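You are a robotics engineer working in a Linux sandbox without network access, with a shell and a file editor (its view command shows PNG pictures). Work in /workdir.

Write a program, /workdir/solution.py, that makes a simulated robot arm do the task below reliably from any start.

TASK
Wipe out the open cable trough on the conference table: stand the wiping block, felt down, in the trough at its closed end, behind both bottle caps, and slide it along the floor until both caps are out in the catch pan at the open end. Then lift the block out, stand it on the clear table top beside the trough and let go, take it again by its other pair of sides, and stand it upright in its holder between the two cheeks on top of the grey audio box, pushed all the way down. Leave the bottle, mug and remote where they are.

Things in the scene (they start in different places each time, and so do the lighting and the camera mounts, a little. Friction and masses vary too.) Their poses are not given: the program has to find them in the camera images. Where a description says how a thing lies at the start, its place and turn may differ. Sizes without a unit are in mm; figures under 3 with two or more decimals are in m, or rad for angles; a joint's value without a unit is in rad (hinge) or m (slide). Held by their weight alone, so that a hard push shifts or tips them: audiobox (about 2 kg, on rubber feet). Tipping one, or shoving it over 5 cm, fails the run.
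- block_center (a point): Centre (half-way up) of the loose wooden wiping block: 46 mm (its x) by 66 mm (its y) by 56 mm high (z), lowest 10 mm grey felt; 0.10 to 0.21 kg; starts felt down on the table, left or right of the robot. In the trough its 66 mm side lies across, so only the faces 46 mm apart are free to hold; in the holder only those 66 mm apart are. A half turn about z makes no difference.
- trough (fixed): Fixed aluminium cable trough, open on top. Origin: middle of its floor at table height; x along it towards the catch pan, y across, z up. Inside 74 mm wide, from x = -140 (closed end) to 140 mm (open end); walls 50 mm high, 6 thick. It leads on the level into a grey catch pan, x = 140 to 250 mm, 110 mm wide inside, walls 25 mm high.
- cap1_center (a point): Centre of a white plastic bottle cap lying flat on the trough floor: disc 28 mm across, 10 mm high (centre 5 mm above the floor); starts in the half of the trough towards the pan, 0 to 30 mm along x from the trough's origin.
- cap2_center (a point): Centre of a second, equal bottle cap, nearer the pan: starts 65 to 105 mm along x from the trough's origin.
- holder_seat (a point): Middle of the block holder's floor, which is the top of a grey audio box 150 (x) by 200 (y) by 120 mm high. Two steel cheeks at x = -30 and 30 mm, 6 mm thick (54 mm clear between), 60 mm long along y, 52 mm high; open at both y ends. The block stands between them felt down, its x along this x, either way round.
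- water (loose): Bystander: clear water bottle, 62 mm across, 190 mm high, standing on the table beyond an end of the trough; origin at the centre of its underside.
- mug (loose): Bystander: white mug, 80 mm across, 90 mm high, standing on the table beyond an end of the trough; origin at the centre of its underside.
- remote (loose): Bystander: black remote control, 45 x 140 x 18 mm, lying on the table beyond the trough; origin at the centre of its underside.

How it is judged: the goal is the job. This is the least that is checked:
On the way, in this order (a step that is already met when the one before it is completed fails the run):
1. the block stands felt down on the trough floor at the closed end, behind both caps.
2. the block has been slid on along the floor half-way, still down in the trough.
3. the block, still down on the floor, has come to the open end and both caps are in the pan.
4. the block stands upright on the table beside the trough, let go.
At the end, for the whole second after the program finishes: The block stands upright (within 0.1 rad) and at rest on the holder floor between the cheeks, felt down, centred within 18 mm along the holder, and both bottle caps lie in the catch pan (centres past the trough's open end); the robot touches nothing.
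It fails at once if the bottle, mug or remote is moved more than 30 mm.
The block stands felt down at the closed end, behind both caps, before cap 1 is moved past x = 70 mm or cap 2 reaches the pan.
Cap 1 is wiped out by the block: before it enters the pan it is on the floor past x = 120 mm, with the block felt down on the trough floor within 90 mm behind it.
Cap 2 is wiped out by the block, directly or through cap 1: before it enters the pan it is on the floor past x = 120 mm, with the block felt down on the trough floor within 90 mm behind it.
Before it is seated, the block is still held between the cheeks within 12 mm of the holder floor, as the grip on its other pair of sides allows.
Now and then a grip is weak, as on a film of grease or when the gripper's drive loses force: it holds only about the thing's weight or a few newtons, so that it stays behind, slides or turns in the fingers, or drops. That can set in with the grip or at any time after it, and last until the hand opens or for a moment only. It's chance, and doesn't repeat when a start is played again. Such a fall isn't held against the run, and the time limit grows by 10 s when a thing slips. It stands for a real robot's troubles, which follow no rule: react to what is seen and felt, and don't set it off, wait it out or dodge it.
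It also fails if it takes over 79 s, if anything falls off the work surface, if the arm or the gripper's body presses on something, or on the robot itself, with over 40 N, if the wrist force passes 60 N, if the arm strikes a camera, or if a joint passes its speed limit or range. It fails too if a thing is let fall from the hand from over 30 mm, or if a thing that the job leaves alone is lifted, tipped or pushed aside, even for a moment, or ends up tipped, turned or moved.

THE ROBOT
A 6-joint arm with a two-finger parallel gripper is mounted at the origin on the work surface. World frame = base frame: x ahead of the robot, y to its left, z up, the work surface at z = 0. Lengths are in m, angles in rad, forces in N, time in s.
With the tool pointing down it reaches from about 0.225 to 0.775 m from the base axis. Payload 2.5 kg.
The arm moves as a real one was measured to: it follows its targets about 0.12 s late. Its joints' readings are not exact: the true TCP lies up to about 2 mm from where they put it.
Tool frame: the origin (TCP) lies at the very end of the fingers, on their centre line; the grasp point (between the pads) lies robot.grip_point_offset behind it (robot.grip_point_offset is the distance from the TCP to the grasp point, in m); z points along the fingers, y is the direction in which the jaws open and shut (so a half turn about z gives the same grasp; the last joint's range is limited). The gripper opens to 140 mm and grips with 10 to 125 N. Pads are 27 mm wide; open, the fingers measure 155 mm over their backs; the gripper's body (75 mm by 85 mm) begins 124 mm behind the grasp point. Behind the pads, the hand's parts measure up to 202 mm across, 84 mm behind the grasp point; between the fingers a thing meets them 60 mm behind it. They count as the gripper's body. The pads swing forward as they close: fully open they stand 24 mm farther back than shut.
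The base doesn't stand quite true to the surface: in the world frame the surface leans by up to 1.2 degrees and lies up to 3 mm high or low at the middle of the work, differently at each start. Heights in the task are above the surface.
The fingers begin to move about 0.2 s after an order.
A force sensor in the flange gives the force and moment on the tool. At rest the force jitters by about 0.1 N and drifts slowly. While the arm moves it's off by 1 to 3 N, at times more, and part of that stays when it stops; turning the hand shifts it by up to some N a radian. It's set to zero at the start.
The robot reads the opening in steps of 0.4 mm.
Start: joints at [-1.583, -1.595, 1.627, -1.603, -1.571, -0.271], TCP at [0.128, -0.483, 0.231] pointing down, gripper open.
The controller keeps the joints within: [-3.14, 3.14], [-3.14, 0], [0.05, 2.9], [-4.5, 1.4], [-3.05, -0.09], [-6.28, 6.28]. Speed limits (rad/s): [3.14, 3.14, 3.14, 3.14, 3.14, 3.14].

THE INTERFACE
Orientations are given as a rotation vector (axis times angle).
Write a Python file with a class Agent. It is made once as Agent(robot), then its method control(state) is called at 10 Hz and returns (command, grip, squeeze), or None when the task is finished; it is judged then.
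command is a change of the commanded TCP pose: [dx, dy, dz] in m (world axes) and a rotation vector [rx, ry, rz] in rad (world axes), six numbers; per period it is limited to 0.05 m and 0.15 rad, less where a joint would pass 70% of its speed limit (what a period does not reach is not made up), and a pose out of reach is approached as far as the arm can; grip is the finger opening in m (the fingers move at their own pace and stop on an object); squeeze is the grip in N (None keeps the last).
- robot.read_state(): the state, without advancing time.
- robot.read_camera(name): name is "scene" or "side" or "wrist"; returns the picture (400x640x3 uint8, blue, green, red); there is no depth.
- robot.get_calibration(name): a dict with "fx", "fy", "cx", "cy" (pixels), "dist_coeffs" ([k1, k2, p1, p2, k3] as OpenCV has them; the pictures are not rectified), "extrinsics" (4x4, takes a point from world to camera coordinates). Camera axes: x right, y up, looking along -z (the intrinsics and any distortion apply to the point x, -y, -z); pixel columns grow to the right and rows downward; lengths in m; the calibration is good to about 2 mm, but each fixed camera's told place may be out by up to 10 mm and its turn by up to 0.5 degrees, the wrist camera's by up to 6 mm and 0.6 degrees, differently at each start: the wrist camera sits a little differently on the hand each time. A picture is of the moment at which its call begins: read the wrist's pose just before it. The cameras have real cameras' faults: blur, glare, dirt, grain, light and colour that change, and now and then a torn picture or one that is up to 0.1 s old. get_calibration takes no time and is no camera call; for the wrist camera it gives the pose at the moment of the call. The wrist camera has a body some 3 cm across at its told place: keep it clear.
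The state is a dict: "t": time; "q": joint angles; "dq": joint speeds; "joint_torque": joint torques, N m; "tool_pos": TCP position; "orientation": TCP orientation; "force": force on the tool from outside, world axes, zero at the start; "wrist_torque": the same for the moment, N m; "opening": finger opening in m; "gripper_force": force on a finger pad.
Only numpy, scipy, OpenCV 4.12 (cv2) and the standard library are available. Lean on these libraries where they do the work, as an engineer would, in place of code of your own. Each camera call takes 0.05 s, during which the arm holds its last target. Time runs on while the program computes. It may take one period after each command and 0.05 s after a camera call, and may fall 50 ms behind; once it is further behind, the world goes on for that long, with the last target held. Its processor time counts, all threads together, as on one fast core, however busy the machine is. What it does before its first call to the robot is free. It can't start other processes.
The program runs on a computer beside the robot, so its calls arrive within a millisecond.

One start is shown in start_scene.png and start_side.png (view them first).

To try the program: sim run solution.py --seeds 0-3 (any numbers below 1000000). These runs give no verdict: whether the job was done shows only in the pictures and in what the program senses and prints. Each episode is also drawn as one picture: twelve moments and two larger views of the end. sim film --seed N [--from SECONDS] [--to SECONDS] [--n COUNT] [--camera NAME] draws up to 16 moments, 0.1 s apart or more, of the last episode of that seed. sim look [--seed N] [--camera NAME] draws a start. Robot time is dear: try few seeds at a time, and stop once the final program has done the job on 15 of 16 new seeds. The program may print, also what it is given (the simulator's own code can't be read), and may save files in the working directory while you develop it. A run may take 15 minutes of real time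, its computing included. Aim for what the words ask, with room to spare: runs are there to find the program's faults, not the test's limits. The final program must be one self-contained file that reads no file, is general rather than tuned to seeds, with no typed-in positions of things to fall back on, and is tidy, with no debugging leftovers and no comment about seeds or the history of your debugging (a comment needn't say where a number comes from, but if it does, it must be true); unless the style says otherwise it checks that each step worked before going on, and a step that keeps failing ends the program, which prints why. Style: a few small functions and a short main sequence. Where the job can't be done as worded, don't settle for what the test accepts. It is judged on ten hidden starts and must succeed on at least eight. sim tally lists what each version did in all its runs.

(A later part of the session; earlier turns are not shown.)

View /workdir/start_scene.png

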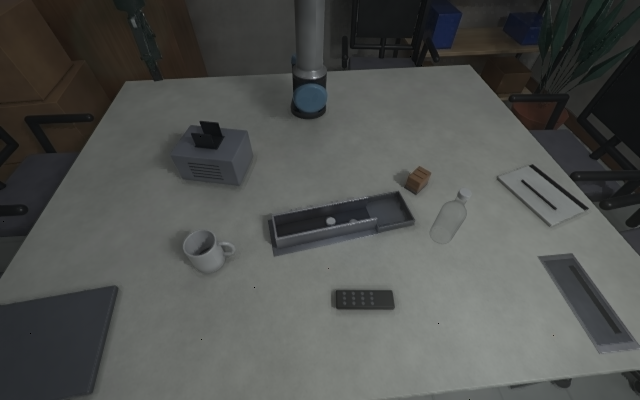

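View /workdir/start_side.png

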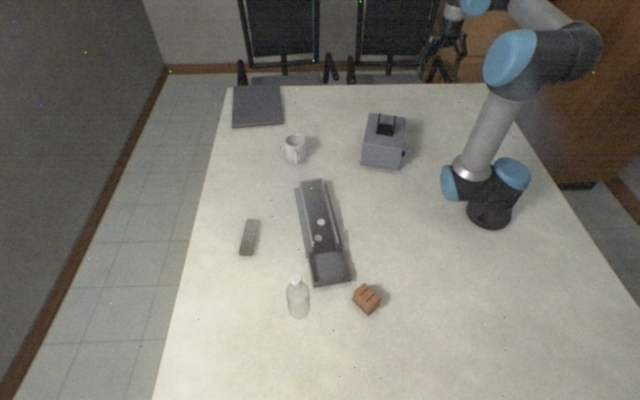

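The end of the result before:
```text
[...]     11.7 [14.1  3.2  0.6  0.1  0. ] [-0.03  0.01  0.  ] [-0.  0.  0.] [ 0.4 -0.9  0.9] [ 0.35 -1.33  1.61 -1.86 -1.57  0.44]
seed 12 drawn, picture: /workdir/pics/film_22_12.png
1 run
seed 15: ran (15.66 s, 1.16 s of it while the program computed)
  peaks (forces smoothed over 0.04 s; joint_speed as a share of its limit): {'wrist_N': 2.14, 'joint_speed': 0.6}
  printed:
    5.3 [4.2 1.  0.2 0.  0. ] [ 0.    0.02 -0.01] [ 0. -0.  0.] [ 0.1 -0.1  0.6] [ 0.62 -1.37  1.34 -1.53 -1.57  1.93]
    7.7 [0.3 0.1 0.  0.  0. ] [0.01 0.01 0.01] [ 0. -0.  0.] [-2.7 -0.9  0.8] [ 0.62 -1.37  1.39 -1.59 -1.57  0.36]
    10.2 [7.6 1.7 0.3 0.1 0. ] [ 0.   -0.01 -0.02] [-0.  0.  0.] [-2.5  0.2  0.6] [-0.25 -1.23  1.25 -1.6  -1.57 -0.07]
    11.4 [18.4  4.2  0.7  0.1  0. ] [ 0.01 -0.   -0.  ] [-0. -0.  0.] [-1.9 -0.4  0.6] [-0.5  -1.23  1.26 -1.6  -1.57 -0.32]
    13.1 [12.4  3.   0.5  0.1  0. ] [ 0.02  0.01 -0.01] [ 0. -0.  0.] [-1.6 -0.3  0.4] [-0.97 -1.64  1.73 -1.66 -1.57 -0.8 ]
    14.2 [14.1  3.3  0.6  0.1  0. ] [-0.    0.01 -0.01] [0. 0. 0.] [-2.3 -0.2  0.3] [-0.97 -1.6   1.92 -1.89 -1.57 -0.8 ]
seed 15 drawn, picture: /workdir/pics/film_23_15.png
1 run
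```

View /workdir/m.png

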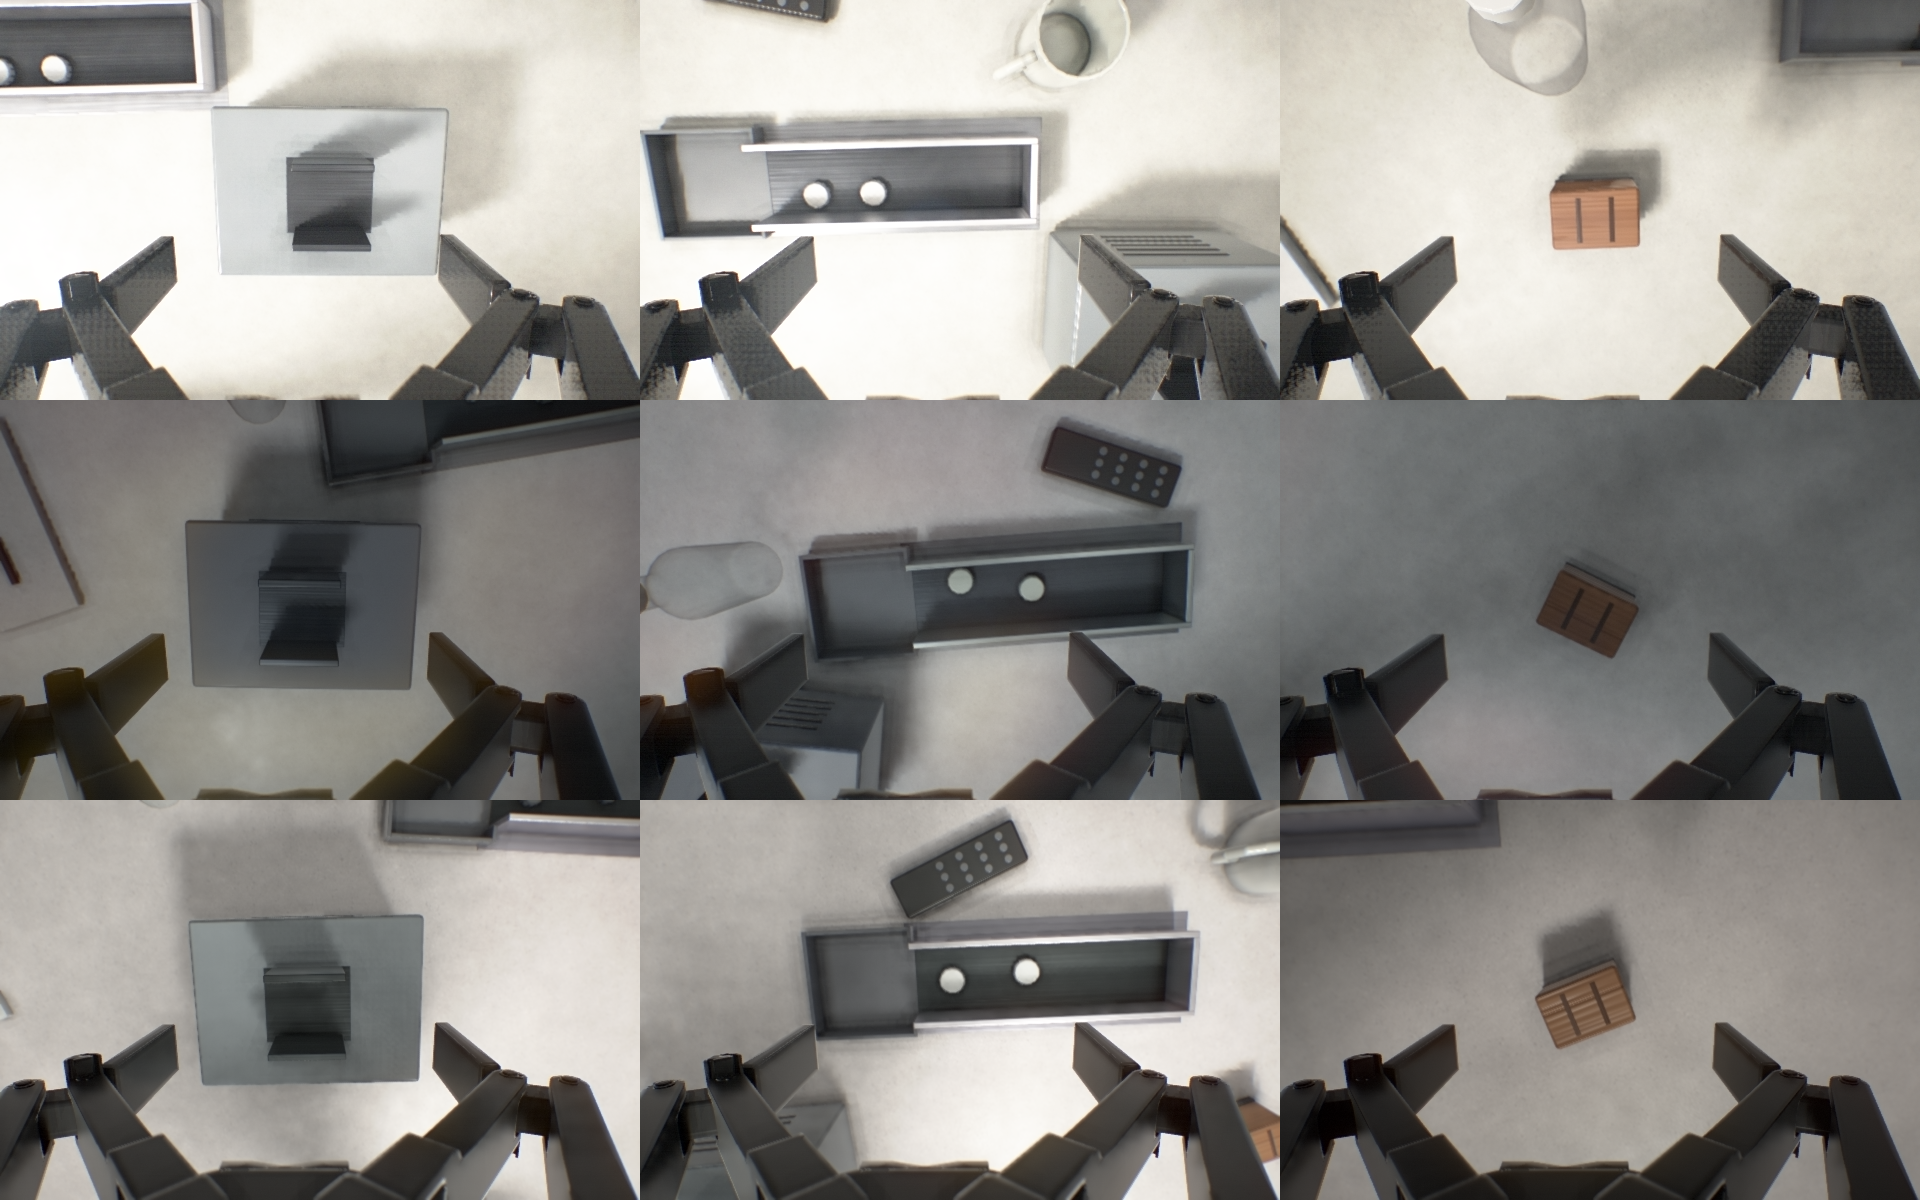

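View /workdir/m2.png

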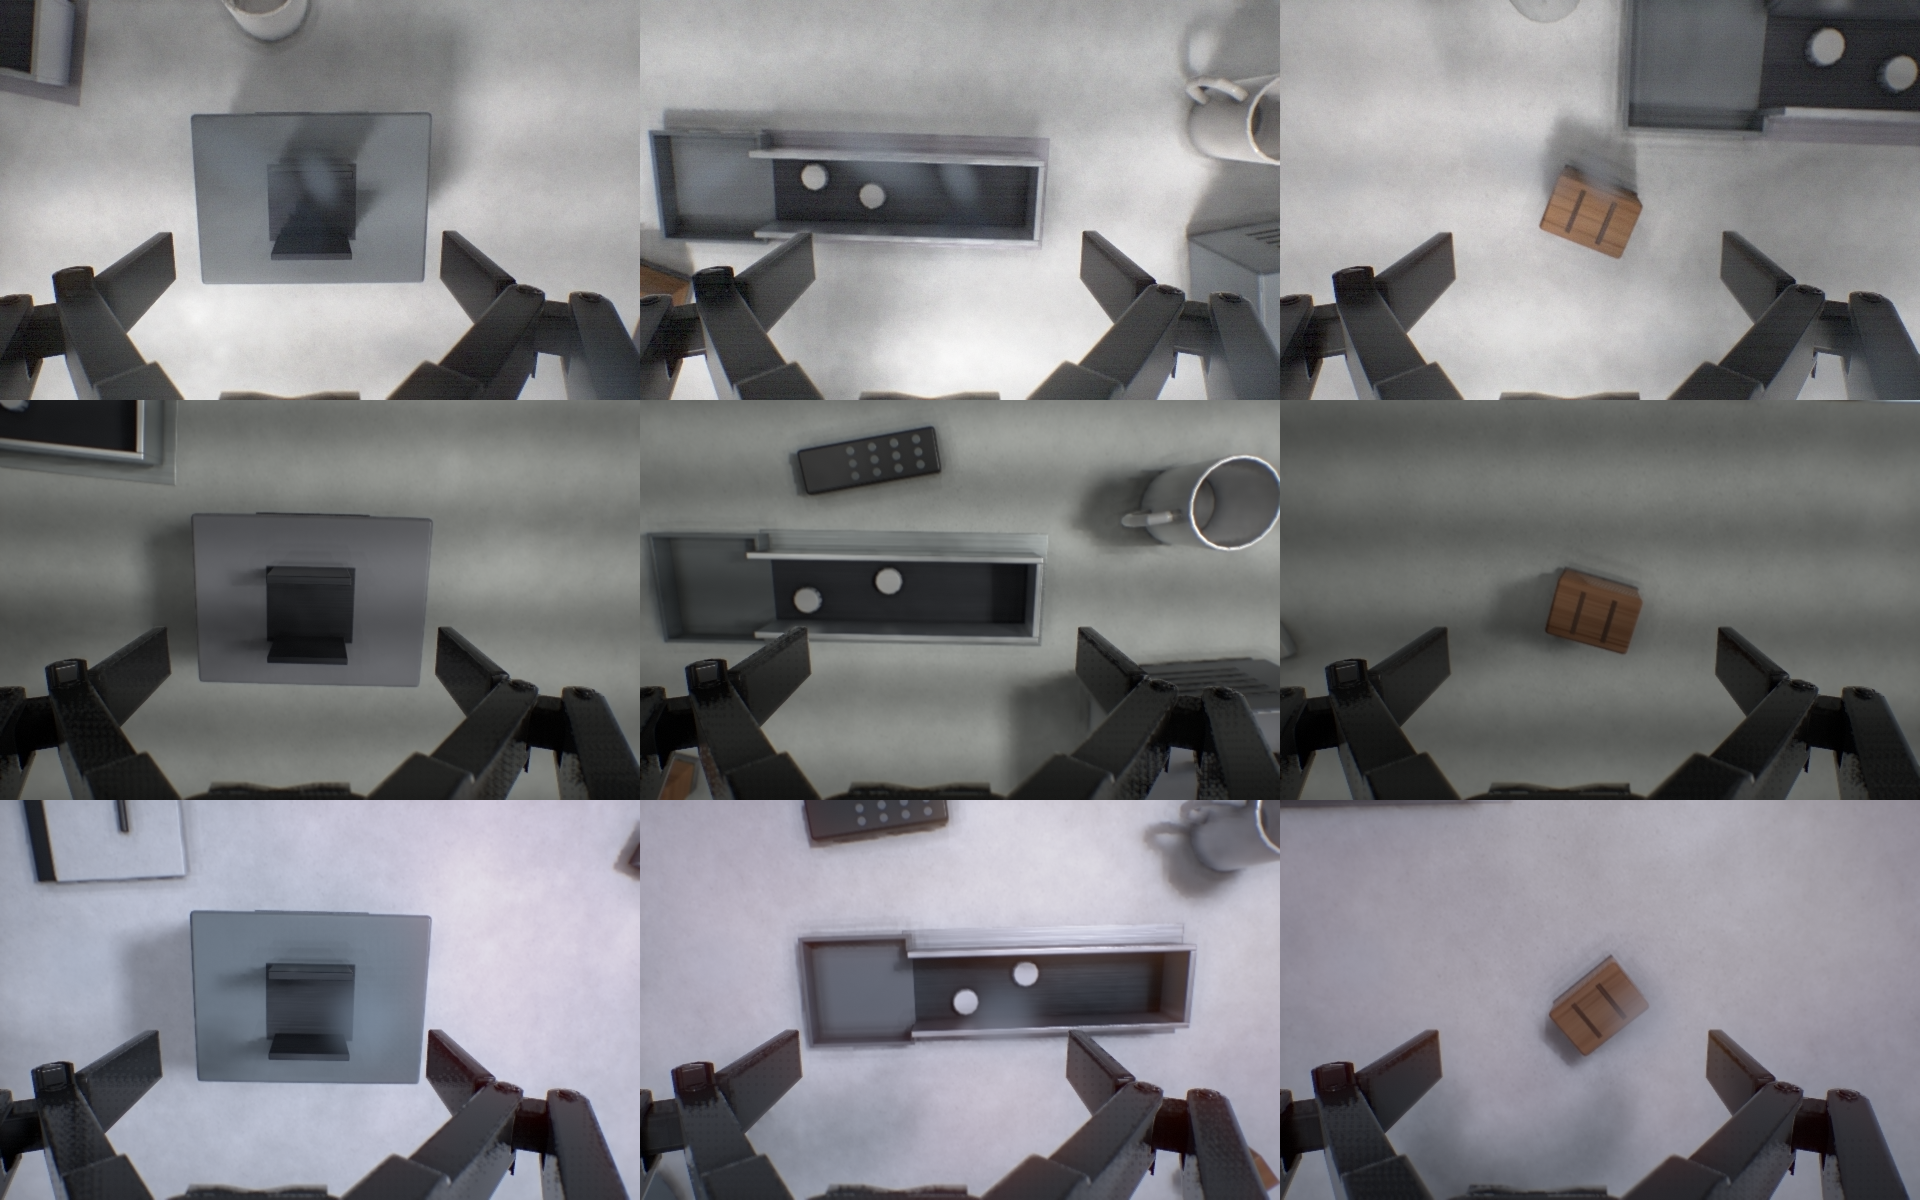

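```bash
cd /workdir; python3 -c "
import cv2,numpy as np,pickle
def g(i,k,x,y):
  o=pickle.load(open(f'w/{i}.pkl','rb'))[1]
  im=np.mean(o[k][3],0)[y:y+200,x:x+260]; im=(255*(im/im.max())**.7).astype('u1')
  return cv2.resize(im,None,fx=2.5,fy=2.5,interpolation=cv2.INTER_CUBIC)
cv2.imwrite('m.png',np.vstack([np.hstack([g(0,0,200,80),g(2,1,180,100),g(2,5,180,100)]),np.hstack([g(0,3,100,80),g(2,2,130,80),g(2,3,180,80)])]))"
```

View /workdir/m.png

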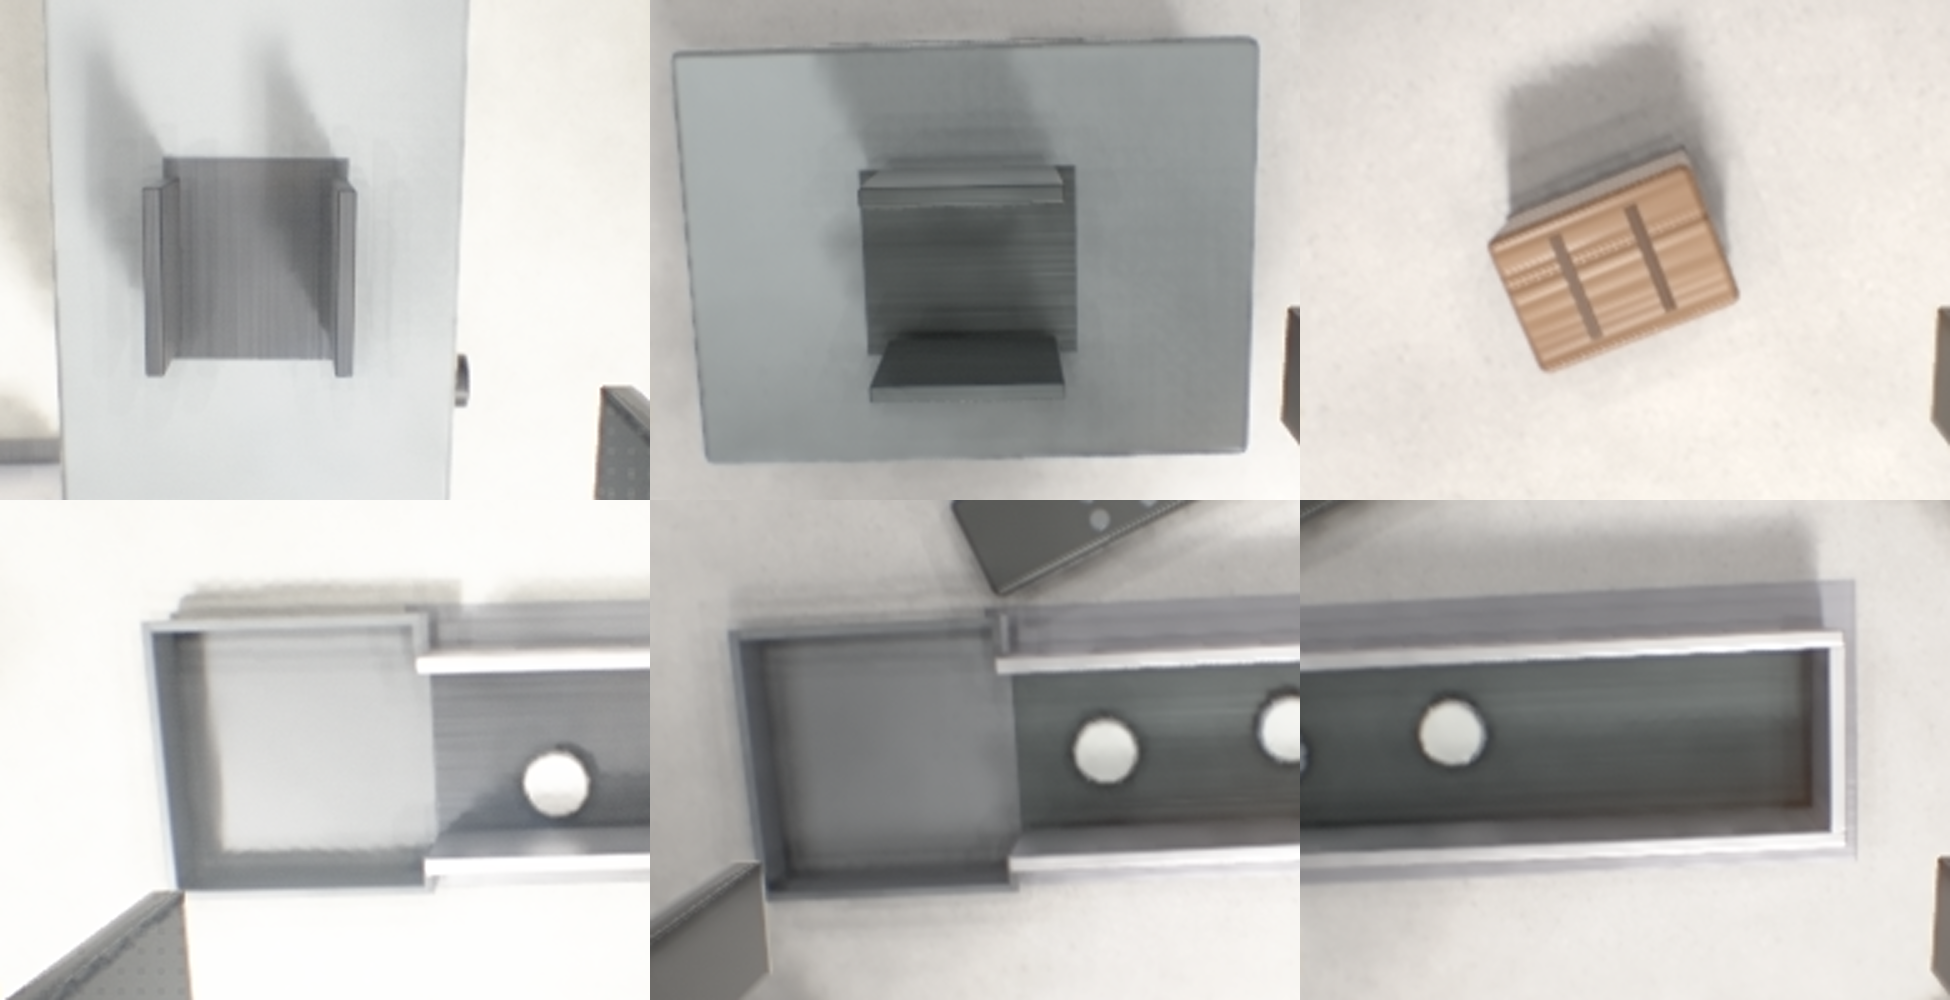

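```bash
cd /workdir; cat > vis.py <<'E'
import cv2
import numpy as np
from scipy.optimize import least_squares
from scipy.spatial.transform import Rotation

cv2.setNumThreads(1)

# Shapes, as cuboids (x0, x1, y0, y1, z0, z1) in each thing's own frame, origin at table height.
TROUGH = np.array([[-146, 140, 37, 43, 0, 50], [-146, 140, -43, -37, 0, 50], [-146, -140, -37, 37, 0, 50],
                   [140, 254, 55, 59, 0, 25], [140, 254, -59, -55, 0, 25], [250, 254, -55, 55, 0, 25]]) / 1e3
HOLDER = np.array([[-75, 75, -100, 100, 0, 120], [27, 33, -30, 30, 120, 172], [-33, -27, -30, 30, 120, 172]]) / 1e3
WOOD = np.array([[-23, 23, -33, 33, 10, 56]]) / 1e3


def pose(pos=(0, 0, 0), turn=(0, 0, 0)):
    """4x4 transform from a position and a rotation vector."""
    T = np.eye(4)
    T[:3, :3], T[:3, 3] = cv2.Rodrigues(np.array(turn, float))[0], pos
    return T


def flat(x, y, yaw):
    return pose((x, y, 0), (0, 0, yaw))


def apply(T, points):
    return np.asarray(points) @ T[:3, :3].T + T[:3, 3]


def yaw_of(T):
    return np.arctan2(T[1, 0], T[0, 0])


inv = np.linalg.inv


class View:
    """A picture with its calibration; `extrinsic` maps the world to OpenCV camera axes."""

    def __init__(self, cal, frames):
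        self.cal = cal
        self.image = np.sort(frames, axis=0)[len(frames) // 2]
        self.log = np.log(cv2.GaussianBlur(self.image.astype(np.float32), (0, 0), 0.7) + 10)
        self.extrinsic = np.diag([1., -1, -1, 1]) @ cal["extrinsics"]

    def pixels(self, p):
        """Pixels of points given in camera axes."""
        k1, k2, p1, p2, k3 = self.cal["dist_coeffs"]
        x, y = p[..., 0] / p[..., 2], p[..., 1] / p[..., 2]
        r = x * x + y * y
        radial = 1 + r * (k1 + r * (k2 + r * k3))
        u = x * radial + 2 * p1 * x * y + p2 * (r + 2 * x * x)
        v = y * radial + 2 * p2 * x * y + p1 * (r + 2 * y * y)
        return np.stack([u * self.cal["fx"] + self.cal["cx"], v * self.cal["fy"] + self.cal["cy"]], -1)

    def sample(self, uv):
        return cv2.remap(self.log, uv.astype(np.float32), None, cv2.INTER_LINEAR, borderMode=cv2.BORDER_REPLICATE)

    def plan(self, frame, grid, z):
        """The log picture seen from straight above, on the plane at height z of `frame`."""
        return self.sample(self.pixels(apply(self.extrinsic @ frame, grid + [0, 0, z])))


def grid(half_x, half_y, cell):
    x, y = np.meshgrid(np.arange(-half_x, half_x, cell), np.arange(-half_y, half_y, cell))
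    return np.dstack([x, y, 0 * x])


def outline(cuboid):
    x0, x1, y0, y1 = cuboid[:4]
    return np.array([[x0, y0], [x1, y0], [x1, y1], [x0, y1]])


def edge_field(plan):
    """Edge direction as a doubled-angle vector, whose length saturates at 1 for any clear edge."""
    gx, gy = cv2.Sobel(plan, -1, 1, 0, scale=1 / 8), cv2.Sobel(plan, -1, 0, 1, scale=1 / 8)
    return cv2.GaussianBlur(np.dstack([gx * gx - gy * gy, 2 * gx * gy]) / (gx * gx + gy * gy + 0.03 ** 2)[..., None], (0, 0), 1)


def search(views, shape, frame, half, cell, yaws, dbg=None):
    """Pose near `frame` at which the top outlines of `shape` best lie on edges in the views."""
    cells = grid(*half, cell)
    fields = {z: cv2.split(sum(edge_field(v.plan(frame, cells, z).mean(2)) for v in views)) for z in set(shape[:, 5])}
    best = (-np.inf,)
    for yaw in yaws:
        score = 0
        for z, field in fields.items():
            loops = np.array([outline(c) for c in shape if c[5] == z]) @ flat(0, 0, yaw)[:2, :2].T / cell
            low = np.minimum(loops.min((0, 1)), 0).round()
            kernel = np.zeros((*(np.maximum(loops.max((0, 1)), 0) - low + 2).astype(int)[::-1], 2), np.float32)
            for a, b in zip((loops - low).reshape(-1, 2), np.roll(loops - low, 1, 1).reshape(-1, 2)):
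                angle = 2 * np.arctan2(*(b - a)[::-1])
                cv2.line(kernel, a.round().astype(int), b.round().astype(int), (-np.cos(angle), -np.sin(angle)))
            score += sum(cv2.filter2D(f, -1, k, anchor=(-low).astype(int), borderType=cv2.BORDER_CONSTANT)
                         for f, k in zip(field, cv2.split(kernel)))
        if dbg is not None: dbg.append(score)
        best = max(best, (score.max(), *cells.reshape(-1, 3)[score.argmax(), :2], yaw))
    return frame @ flat(*best[1:])


def visible_edges(shape, eye, step=0.004):
    """Points along the edges of `shape` that can be seen from `eye`, and the edges' directions."""
    points, along = [], []
    for cuboid in shape.reshape(-1, 3, 2):
        for axis, (low, high) in enumerate(cuboid):
            ticks = list(cuboid)
            ticks[axis] = np.arange(low + step, high - 0.7 * step, step)
            points.append(np.stack(np.meshgrid(*ticks), -1).reshape(-1, 3))
            along.append(np.tile(np.eye(3)[axis], (len(points[-1]), 1)))
    points, along = np.vstack(points), np.vstack(along)
    inner = shape.reshape(-1, 1, 3, 2) + [2e-4, -2e-4]
    t = (inner - points[..., None]) / (eye - points)[..., None]
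    hidden = (np.maximum(t.min(3).max(2), 0) < t.max(3).min(2)).any(0)
    keep = ~hidden & (points[:, 2] > 0)
    return points[keep], along[keep]


class Edges:
    """Model edge points matched to the picture's edges within `reach` pixels of their projection."""

    def __init__(self, view, shape, in_camera, reach):
        points, along = visible_edges(shape, inv(in_camera)[:3, 3])
        uv = view.pixels(apply(in_camera, points))
        tangent = view.pixels(apply(in_camera, points + 1e-4 * along)) - uv
        tangent /= np.linalg.norm(tangent, axis=1, keepdims=True)
        normal = tangent[:, ::-1] * [1, -1]
        steps = np.arange(-reach - 1, reach + 1.01, 0.25)
        line = uv[:, None] + steps[:, None] * normal[:, None]
        profile = sum(view.sample(line + s * tangent[:, None]) for s in (-2, 0, 2)) / 3
        slope, steps = np.linalg.norm(profile[:, 4:] - profile[:, :-4], axis=2), steps[2:-2]
        peak = (slope >= np.roll(slope, 1, 1)) & (slope >= np.roll(slope, -1, 1)) & (abs(steps) <= reach)
        strength = slope * peak * np.exp(-(steps / reach) ** 2)
        found = strength.max(1) > 0.025
        self.view, self.points, self.normal = view, points[found], normal[found]
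        self.uv = (uv + steps[strength.argmax(1), None] * normal)[found]
        self.total = len(points)

    def misfit(self, in_camera):
        return ((self.view.pixels(apply(in_camera, self.points)) - self.uv) * self.normal).sum(1)


def solve(misfit, spread):
    """Robust least squares on pixel misfits, for corrections whose expected sizes are `spread`."""
    def residuals(x):
        r = misfit(x * spread)
        return np.r_[r / (1 + (r / 0.8) ** 2) ** 0.35, x]
    return least_squares(residuals, np.zeros(len(spread)), method="lm", max_nfev=8*len(spread), xtol=1e-3, ftol=1e-3).x * spread


def fit(view, shape, guess, spread, reaches=(5, 3, 2)):
    """Refine a pose on one view; returns it, its matched edges and the share of edge points that agree."""
    for reach in reaches:
        start = view.extrinsic @ guess
        edges = Edges(view, shape, start, reach)
        d = solve(lambda d: edges.misfit(start @ pose(d[:3], d[3:])), np.array(spread))
        guess = guess @ pose(d[:3], d[3:])
    return guess, edges, (abs(edges.misfit(view.extrinsic @ guess)) < 1).sum() / edges.total


def woodiness(log):
    w = log[..., 2] - (log[..., 0] + log[..., 1]) / 2
    return w - np.median(w)
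E
cat > t2.py <<'E'
from vis import *
import pickle,time
np.set_printoptions(precision=3,suppress=True,linewidth=150)
def draw(v,shape,T,e):
    im=cv2.resize(v.image,None,fx=2,fy=2,interpolation=cv2.INTER_CUBIC); im=(255*(im/im.max())**.7).astype('u1')
    P,_=visible_edges(shape,inv(v.extrinsic@T)[:3,3])
    for p in v.pixels(apply(v.extrinsic@T,P)): cv2.circle(im,(p*2+.5).round().astype(int),1,(0,0,255),-1)
    for p,r in zip(e.uv,e.misfit(v.extrinsic@T)):
        if abs(r)<1: cv2.circle(im,(p*2+.5).round().astype(int),1,(0,255,0),-1)
    return im
if __name__=='__main__':
  ims=[]
  for i in range(6):
    (a,b,c),o=pickle.load(open(f'w/{i}.pkl','rb'))
    obs=[];row=[]
    for name,st,cal,fr in o:
        v=View(cal,fr); t=time.process_time()
        if name=='block':
            sh=WOOD; g=search([v],sh,flat(*c,0),(.08,.08),.0015,np.radians(np.arange(0,180,5)))
        else:
            sh,p=(TROUGH,a) if name=='trough' else (HOLDER,b)
            g=search([v],sh,flat(*p),(.29,.09) if name=='trough' else (.11,.135),.0015,np.radians(np.arange(-6,6.1,1)))
        t1=time.process_time()
        T,e,q=fit(v,sh,g,[.005,.005,.005,.015,.015,.05])
        print(i,name,T[:3,3]*1e3,T[:2,2],round(yaw_of(T),3),round(q,2),e.total,round(t1-t,2),round(time.process_time()-t1,2))
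        obs.append((name,e,T)); row.append(draw(v,sh,T,e))
    ims.append(np.hstack([row[1][150:650,350:950],row[2][150:650,0:1150],row[5][150:650,450:800]]))
    names=['box','trough','block']
    G={n:flat(*T[:2,3],yaw_of(T)) for n,e,T in obs}
    obs=[(n,e) for n,e,T in obs if abs(np.sin((yaw_of(T)-yaw_of(G[n]))/2))<.2]
    def un(d):
        tab=pose((.5,0,d[6]),(d[7],d[8],0))@pose((-.5,0,0))
        return pose(d[:3],d[3:6]),{n:tab@G[n]@flat(*d[9+3*k:12+3*k]) for k,n in enumerate(names)}
    def mis(d):
        M,P=un(d); return np.concatenate([e.misfit(M@e.view.extrinsic@P[n]) for n,e in obs])
    t=time.process_time()
    d=solve(mis,np.r_[[.003]*3,[.005]*3,.002,.012,.012,[.02,.02,.05]*3])
    M,P=un(d)
    print('  mount',d[:3]*1e3,np.degrees(d[3:6]),'table',d[6]*1e3,np.degrees(d[7:9]),time.process_time()-t,np.array([np.median(abs(e.misfit(M@e.view.extrinsic@P[n]))) for n,e in obs]))
  cv2.imwrite('m.png',np.vstack(ims[:3]));cv2.imwrite('m2.png',np.vstack(ims[3:]))
E
OMP_NUM_THREADS=1 OPENBLAS_NUM_THREADS=1 python3 t2.py
```

View /workdir/m.png

```text
0 box [ 443.952 -316.462   -5.24 ] [ 0.006 -0.02 ] 2.958 0.78 327 0.1 0.02
0 box [ 439.93  -322.649   -1.497] [-0.006 -0.013] 2.957 0.78 304 0.09 0.02
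0 trough [619.824 -75.348   2.024] [ 0.01  -0.004] 1.419 0.74 560 0.15 0.02
0 trough [619.544 -83.078  -0.444] [ 0.01 -0.02] 1.416 0.76 553 0.15 0.02
0 block [512.997 349.502  -5.326] [-0.045  0.024] 3.011 0.89 85 0.07 0.01
0 block [510.561 349.434  -4.696] [-0.014  0.01 ] 3.009 0.89 85 0.07 0.01
  mount [ 2.376  5.002 -1.127] [-0.141 -0.223 -0.524] table 0.9558545600788627 [ 0.816 -0.477] 0.09610638999999987 [0.692 0.369 0.446 0.388 0.91  0.96 ]
1 box [492.214 339.651  -0.82 ] [ 0.02  -0.002] -0.017 0.82 326 0.09 0.02
1 box [485.166 340.117  -0.429] [ 0.006 -0.003] -0.016 0.8 360 0.09 0.01
1 trough [697.035  71.317  -1.941] [ 0.013 -0.014] 1.732 0.89 546 0.14 0.02
1 trough [695.592  71.147  -1.825] [ 0.014 -0.014] 1.732 0.88 550 0.14 0.02
1 block [ 384.205 -394.614   -3.296] [-0.021  0.006] 2.765 0.94 86 0.07 0.01
1 block [ 384.067 -395.232   -1.252] [-0.018  0.014] 2.77 0.91 85 0.07 0.01
  mount [-3.114  2.946  1.004] [-0.131 -0.232 -0.511] table -0.17247483574052405 [0.026 0.213] 0.05866665000000015 [0.483 0.325 0.282 0.294 0.362 0.385]
2 box [472.969 239.909  -3.673] [ 0.012 -0.004] 3.077 0.88 326 0.09 0.01
2 box [473.25  239.817  -3.374] [ 0.004 -0.004] 3.076 0.8 312 0.09 0.01
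2 trough [ 646.345 -115.837   -1.024] [0.009 0.001] 1.44 0.92 556 0.14 0.02
2 trough [ 644.349 -115.752   -1.287] [ 0.014 -0.005] 1.439 0.88 561 0.14 0.02
2 block [ 423.516 -313.575   -4.229] [0.026 0.006] 0.191 0.9 105 0.07 0.01
2 block [ 423.159 -313.322   -3.662] [0.028 0.002] 0.205 0.91 105 0.07 0.01
  mount [-0.13  -2.116  1.061] [-0.349 -0.055 -0.585] table -0.6522975592028568 [-0.3   -0.026] 0.04478939999999998 [0.456 0.37  0.346 0.325 0.478 0.575]
3 box [ 483.704 -412.645    4.076] [ 0.017 -0.007] 0.182 0.86 326 0.09 0.02
3 box [ 484.819 -416.341    4.316] [ 0.001 -0.007] 0.18 0.82 308 0.09 0.01
3 trough [592.832  18.6    -6.074] [ 0.024 -0.052] 1.543 0.54 550 0.14 0.03
3 trough [592.719  15.793   1.554] [ 0.016 -0.027] 1.534 0.89 550 0.14 0.03
3 block [483.502 296.503  -3.39 ] [-0.041 -0.007] 2.745 0.95 86 0.07 0.01
3 block [483.557 295.155  -2.45 ] [-0.044  0.024] 2.756 0.84 85 0.07 0.01
  mount [ 3.868  3.842 -2.746] [ 0.117 -0.438 -0.238] table 1.5666108706404795 [0.163 0.942] 0.03799006000000027 [0.356 0.369 0.758 0.372 0.527 0.584]
4 box [ 510.449 -299.711    3.639] [-0.02  0.02] -0.023 0.86 326 0.09 0.01
4 box [ 508.391 -296.547    3.05 ] [-0.014  0.008] -0.024 0.75 360 0.09 0.02
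4 trough [693.983  13.076   2.645] [-0.     0.001] 1.463 0.79 546 0.14 0.02
4 trough [694.352   4.367   1.747] [-0.02  -0.022] 1.461 0.81 545 0.14 0.02
4 block [495.024 322.039  -5.751] [-0.035  0.016] 2.782 0.85 85 0.07 0.01
4 block [495.288 320.937  -3.958] [-0.034  0.015] 2.777 0.84 85 0.07 0.01
  mount [ 1.459 -0.386 -1.415] [-0.059 -0.502 -0.197] table 0.5849769637586725 [-0.241 -1.11 ] 0.04033629999999988 [0.431 0.424 0.3   0.408 0.443 0.528]
5 box [398.239 446.929   4.115] [ 0.001 -0.033] 0.239 0.83 326 0.09 0.01
5 box [389.671 447.274   4.454] [-0.007 -0.022] 0.24 0.79 334 0.09 0.01
5 trough [ 629.17  -120.317   -0.762] [-0.012 -0.029] 1.422 0.89 546 0.15 0.02
5 trough [ 627.795 -115.015   -2.722] [ 0.011 -0.014] 1.422 0.82 550 0.15 0.02
5 block [ 368.394 -308.438   -7.738] [-0.013 -0.036] 0.498 0.91 105 0.07 0.01
5 block [ 368.79  -308.681   -7.901] [-0.01  -0.044] 0.496 0.87 105 0.07 0.01
  mount [-4.529 -0.417  0.564] [-0.442 -0.311 -0.309] table -0.29473530746929755 [ 0.856 -0.868] 0.05316650000000056 [0.433 0.324 0.31  0.288 0.296 0.368]
```

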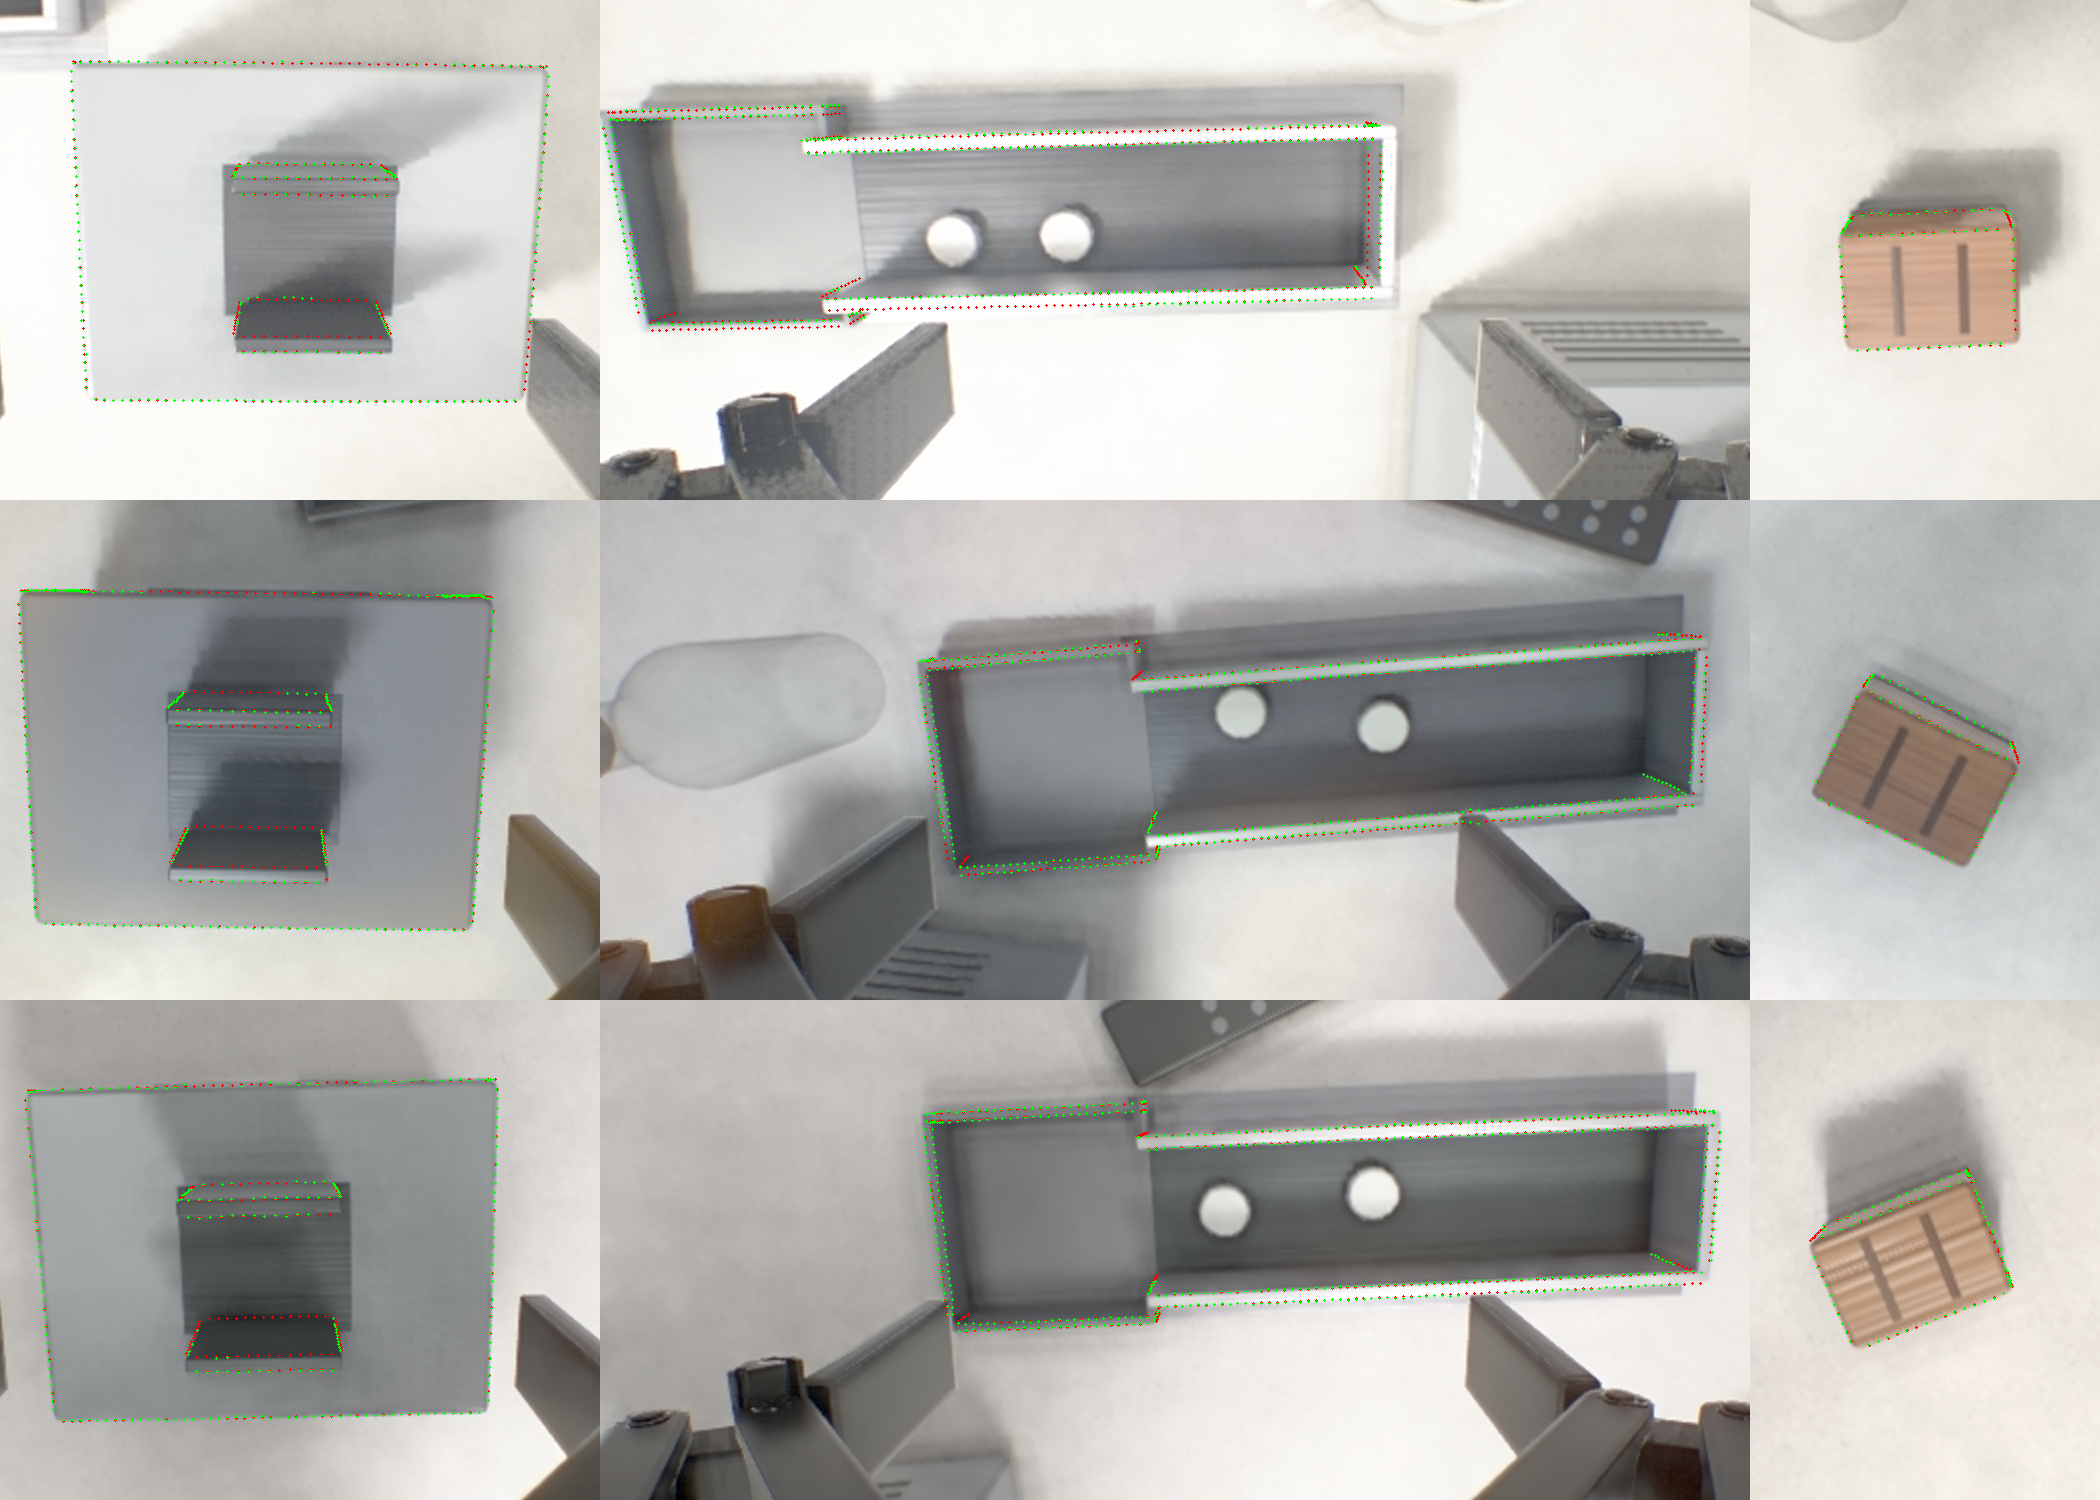

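```bash
cd /workdir; python3 - <<'E'
s=open('vis.py').read()
s=s.replace('''        self.log = np.log(cv2.GaussianBlur(self.image.astype(np.float32), (0, 0), 0.7) + 10)''','''        self.smooth = cv2.GaussianBlur(self.image.astype(np.float32), (0, 0), 0.7) + 10''')
s=s.replace("cv2.remap(self.log,","cv2.remap(self.smooth,").replace("return self.sample(self.pixels(apply(self.extrinsic @ frame, grid + [0, 0, z])))","return np.log(self.sample(self.pixels(apply(self.extrinsic @ frame, grid + [0, 0, z]))))")
s=s.replace("axis=2), steps[2:-2]","axis=2) / profile.mean((1, 2))[:, None], steps[2:-2]")
s+='''

def fit_best(view, shape, guess, spread, shifts):
    return max((fit(view, shape, guess @ pose(s), spread) for s in shifts), key=lambda f: f[2])
SH=[(x,y,0) for x in (-.005,0,.005) for y in (-.004,0,.004)]
'''
open('vis.py','w').write(s)
s=open('t2.py').read()
s=s.replace("T,e,q=fit(v,sh,g,[.005,.005,.005,.015,.015,.05])","T,e,q=fit_best(v,sh,g,[.005,.005,.005,.015,.015,.05],SH)\n        for z,h in {'block':[(.056,(.03,.04))],'box':[(.12,(.05,.05))],'trough':[(.025,(.27,.08)),(0,(.27,.08))]}[name]: acc.setdefault((name,z),[]).append(v.plan(T,grid(*h,.0001 if name!='trough' else .00025),z).mean(2))")
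s=s.replace("  ims=[]","  ims=[];acc={}")
s+='''  pickle.dump(acc,open('acc.pkl','wb'))
  from scipy.signal import find_peaks
  def pk(p,h,c):
    g=abs(np.gradient(cv2.GaussianBlur(p[None],(0,0),2)[0])); i=find_peaks(g,height=g.max()*.12,prominence=g.max()*.08)[0]; return (i*c-h).round(1)
  A={k:np.mean(v,0) for k,v in acc.items()}
  a=A['block',.056]; print('block y',pk(a[:,200:400].mean(1),40,.1),'x',pk(a[480:520].mean(0)+a[280:320].mean(0),30,.1))
  a=np.mean(acc['box',.12][0::2],0); print('plate y',pk(a[:,400:600].mean(1),50,.1)); a=np.mean(acc['box',.12][1::2],0);print(pk(a[:,400:600].mean(1),50,.1),'x',pk(a[825:845].mean(0)+a[155:175].mean(0),50,.1))
  a=A['trough',.025]; print('pan y',pk(a[:,1760:2000].mean(1),80,.25),'x',pk(a[240:400].mean(0),270,.25))
  a=A['trough',0]; print('flange y',pk(a[:,700:1400].mean(1),80,.25),'x',pk(a[90:130].mean(0),270,.25))
'''
open('t2.py','w').write(s)
E
OMP_NUM_THREADS=1 OPENBLAS_NUM_THREADS=1 python3 t2.py
```

```text
0 box [ 445.161 -318.552   -2.036] [-0.004 -0.014] 2.957 0.8 326 0.09 0.3
0 box [ 440.055 -322.72    -1.285] [-0.007 -0.013] 2.956 0.79 304 0.09 0.23
0 trough [618.905 -81.673   3.501] [ 0.012 -0.013] 1.418 0.8 559 0.14 0.46
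0 trough [619.099 -82.944   0.063] [ 0.023 -0.024] 1.415 0.82 563 0.14 0.42
0 block [513.377 349.907  -4.709] [-0.052  0.017] 3.013 0.92 85 0.07 0.13
0 block [510.75  349.819  -4.568] [-0.018  0.005] 3.005 0.92 85 0.07 0.14
  mount [ 1.949  4.001 -0.287] [-0.146 -0.299 -0.517] table 0.497917422356217 [ 0.505 -0.282] 0.040950739999999985 [0.427 0.341 0.338 0.403 0.553 0.732]
1 box [492.733 339.76   -0.652] [ 0.014 -0.003] -0.017 0.83 326 0.09 0.27
1 box [485.3   340.212  -0.122] [ 0.005 -0.004] -0.016 0.8 360 0.09 0.22
1 trough [697.212  71.301  -0.478] [ 0.014 -0.009] 1.733 0.88 546 0.14 0.44
1 trough [695.584  71.025  -1.497] [ 0.014 -0.015] 1.732 0.87 550 0.14 0.4
1 block [ 384.476 -394.77    -0.928] [-0.019  0.008] 2.765 0.94 86 0.07 0.11
1 block [ 384.367 -395.069    0.202] [-0.017  0.011] 2.765 0.91 85 0.07 0.13
  mount [-3.194  2.754  0.264] [-0.181 -0.215 -0.521] table 0.13038128239819993 [-0.094  0.129] 0.04999376000000044 [0.455 0.348 0.429 0.379 0.31  0.45 ]
2 box [473.15  240.093  -3.447] [ 0.01  -0.007] 3.077 0.93 326 0.09 0.25
2 box [473.144 239.702  -3.056] [ 0.005 -0.003] 3.076 0.83 312 0.09 0.23
2 trough [ 646.203 -116.052   -0.628] [ 0.01  -0.002] 1.439 0.93 556 0.14 0.45
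2 trough [ 644.201 -115.834   -0.799] [ 0.018 -0.005] 1.438 0.9 560 0.15 0.42
2 block [ 423.468 -313.728   -2.531] [0.029 0.009] 0.195 0.91 105 0.07 0.12
2 block [ 423.228 -313.457   -2.451] [0.03  0.002] 0.206 0.93 105 0.07 0.13
  mount [-0.103 -2.689  0.694] [-0.444 -0.062 -0.565] table -0.542396328541399 [-0.338 -0.043] 0.04208313999999991 [0.476 0.317 0.254 0.263 0.586 0.528]
3 box [ 483.773 -412.631    4.327] [ 0.016 -0.008] 0.181 0.86 326 0.09 0.27
3 box [ 484.944 -416.35     4.69 ] [ 0.001 -0.007] 0.181 0.83 308 0.1 0.24
3 trough [592.     18.796   5.703] [0.026 0.003] 1.539 0.78 549 0.15 0.48
3 trough [592.24   15.66    1.534] [ 0.025 -0.032] 1.532 0.87 553 0.16 0.44
3 block [483.742 296.431  -2.969] [-0.047 -0.006] 2.749 0.95 86 0.07 0.12
3 block [484.311 295.975  -1.071] [-0.063 -0.014] 2.747 0.82 88 0.07 0.12
  mount [ 3.215  3.203 -3.662] [ 0.007 -0.328 -0.445] table 1.8991282669034657 [0.284 0.878] 0.0635214899999994 [0.302 0.396 0.36  0.37  0.493 0.612]
4 box [ 510.512 -299.736    3.619] [-0.02   0.019] -0.023 0.86 326 0.1 0.27
4 box [ 508.575 -296.021    3.661] [-0.015  0.005] -0.024 0.77 360 0.1 0.24
4 trough [694.373   7.146   5.443] [-0.007  0.007] 1.465 0.79 545 0.15 0.48
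4 trough [694.414   3.996   1.88 ] [-0.018 -0.028] 1.461 0.82 546 0.15 0.4
4 block [495.418 321.973  -3.217] [-0.034  0.014] 2.777 0.84 85 0.07 0.12
4 block [493.753 321.156  -4.906] [ 0.086 -0.024] 2.772 0.88 85 0.07 0.15
  mount [ 1.123 -1.597 -0.806] [-0.207 -0.456 -0.194] table 0.20842241430177255 [-0.492 -0.946] 0.06353617000000078 [0.399 0.336 0.498 0.495 0.602 0.64 ]
5 box [398.257 446.896   4.421] [ 0.002 -0.033] 0.239 0.81 326 0.1 0.27
5 box [389.947 447.768   5.05 ] [-0.008 -0.027] 0.238 0.84 338 0.1 0.24
5 trough [ 629.009 -120.309   -0.269] [-0.005 -0.029] 1.422 0.87 546 0.15 0.46
5 trough [ 627.97  -119.93    -0.268] [ 0.    -0.029] 1.42 0.91 550 0.15 0.42
5 block [ 368.638 -308.613   -6.594] [-0.013 -0.034] 0.498 0.91 105 0.07 0.12
5 block [ 368.92  -309.299  -11.508] [-0.021 -0.041] 0.496 0.91 105 0.07 0.14
  mount [-4.324 -0.697  0.19 ] [-0.486 -0.332 -0.307] table -0.15657945932957343 [ 0.859 -0.888] 0.05016962000000014 [0.467 0.403 0.304 0.324 0.27  0.473]
block y [-33.2 -30.9 -13.8 -10.   10.8  14.7  33.4] x [-29.6 -27.3 -22.8 -16.8  17.6  20.5  22.8  26.2  28.4]
plate y [-37.2  38.1]
[-37.3  37.6] x [-46.7 -41.2 -32.9 -30.1 -26.6  18.9  25.2  26.8  29.2  32.7  38.   46. ]
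pan y [-71.8 -63.8 -54.8 -51.   37.8  45.   55.   78.2] x [-161.5 -154.8 -151.2 -144.  -136.2 -127.8 -123.5    7.8   33.2   42.8   80.    96.5  107.5  129.5  137.8  232.   249.8  253.8]
flange y [-63.8 -48.5 -40.  -33.2  33.   37.8  50.2  57.2  63.5] x [-160.8 -145.5  136.   147.8  153.8  158.2  171.   241.   249.8  259.5  263.8  268.8]
```

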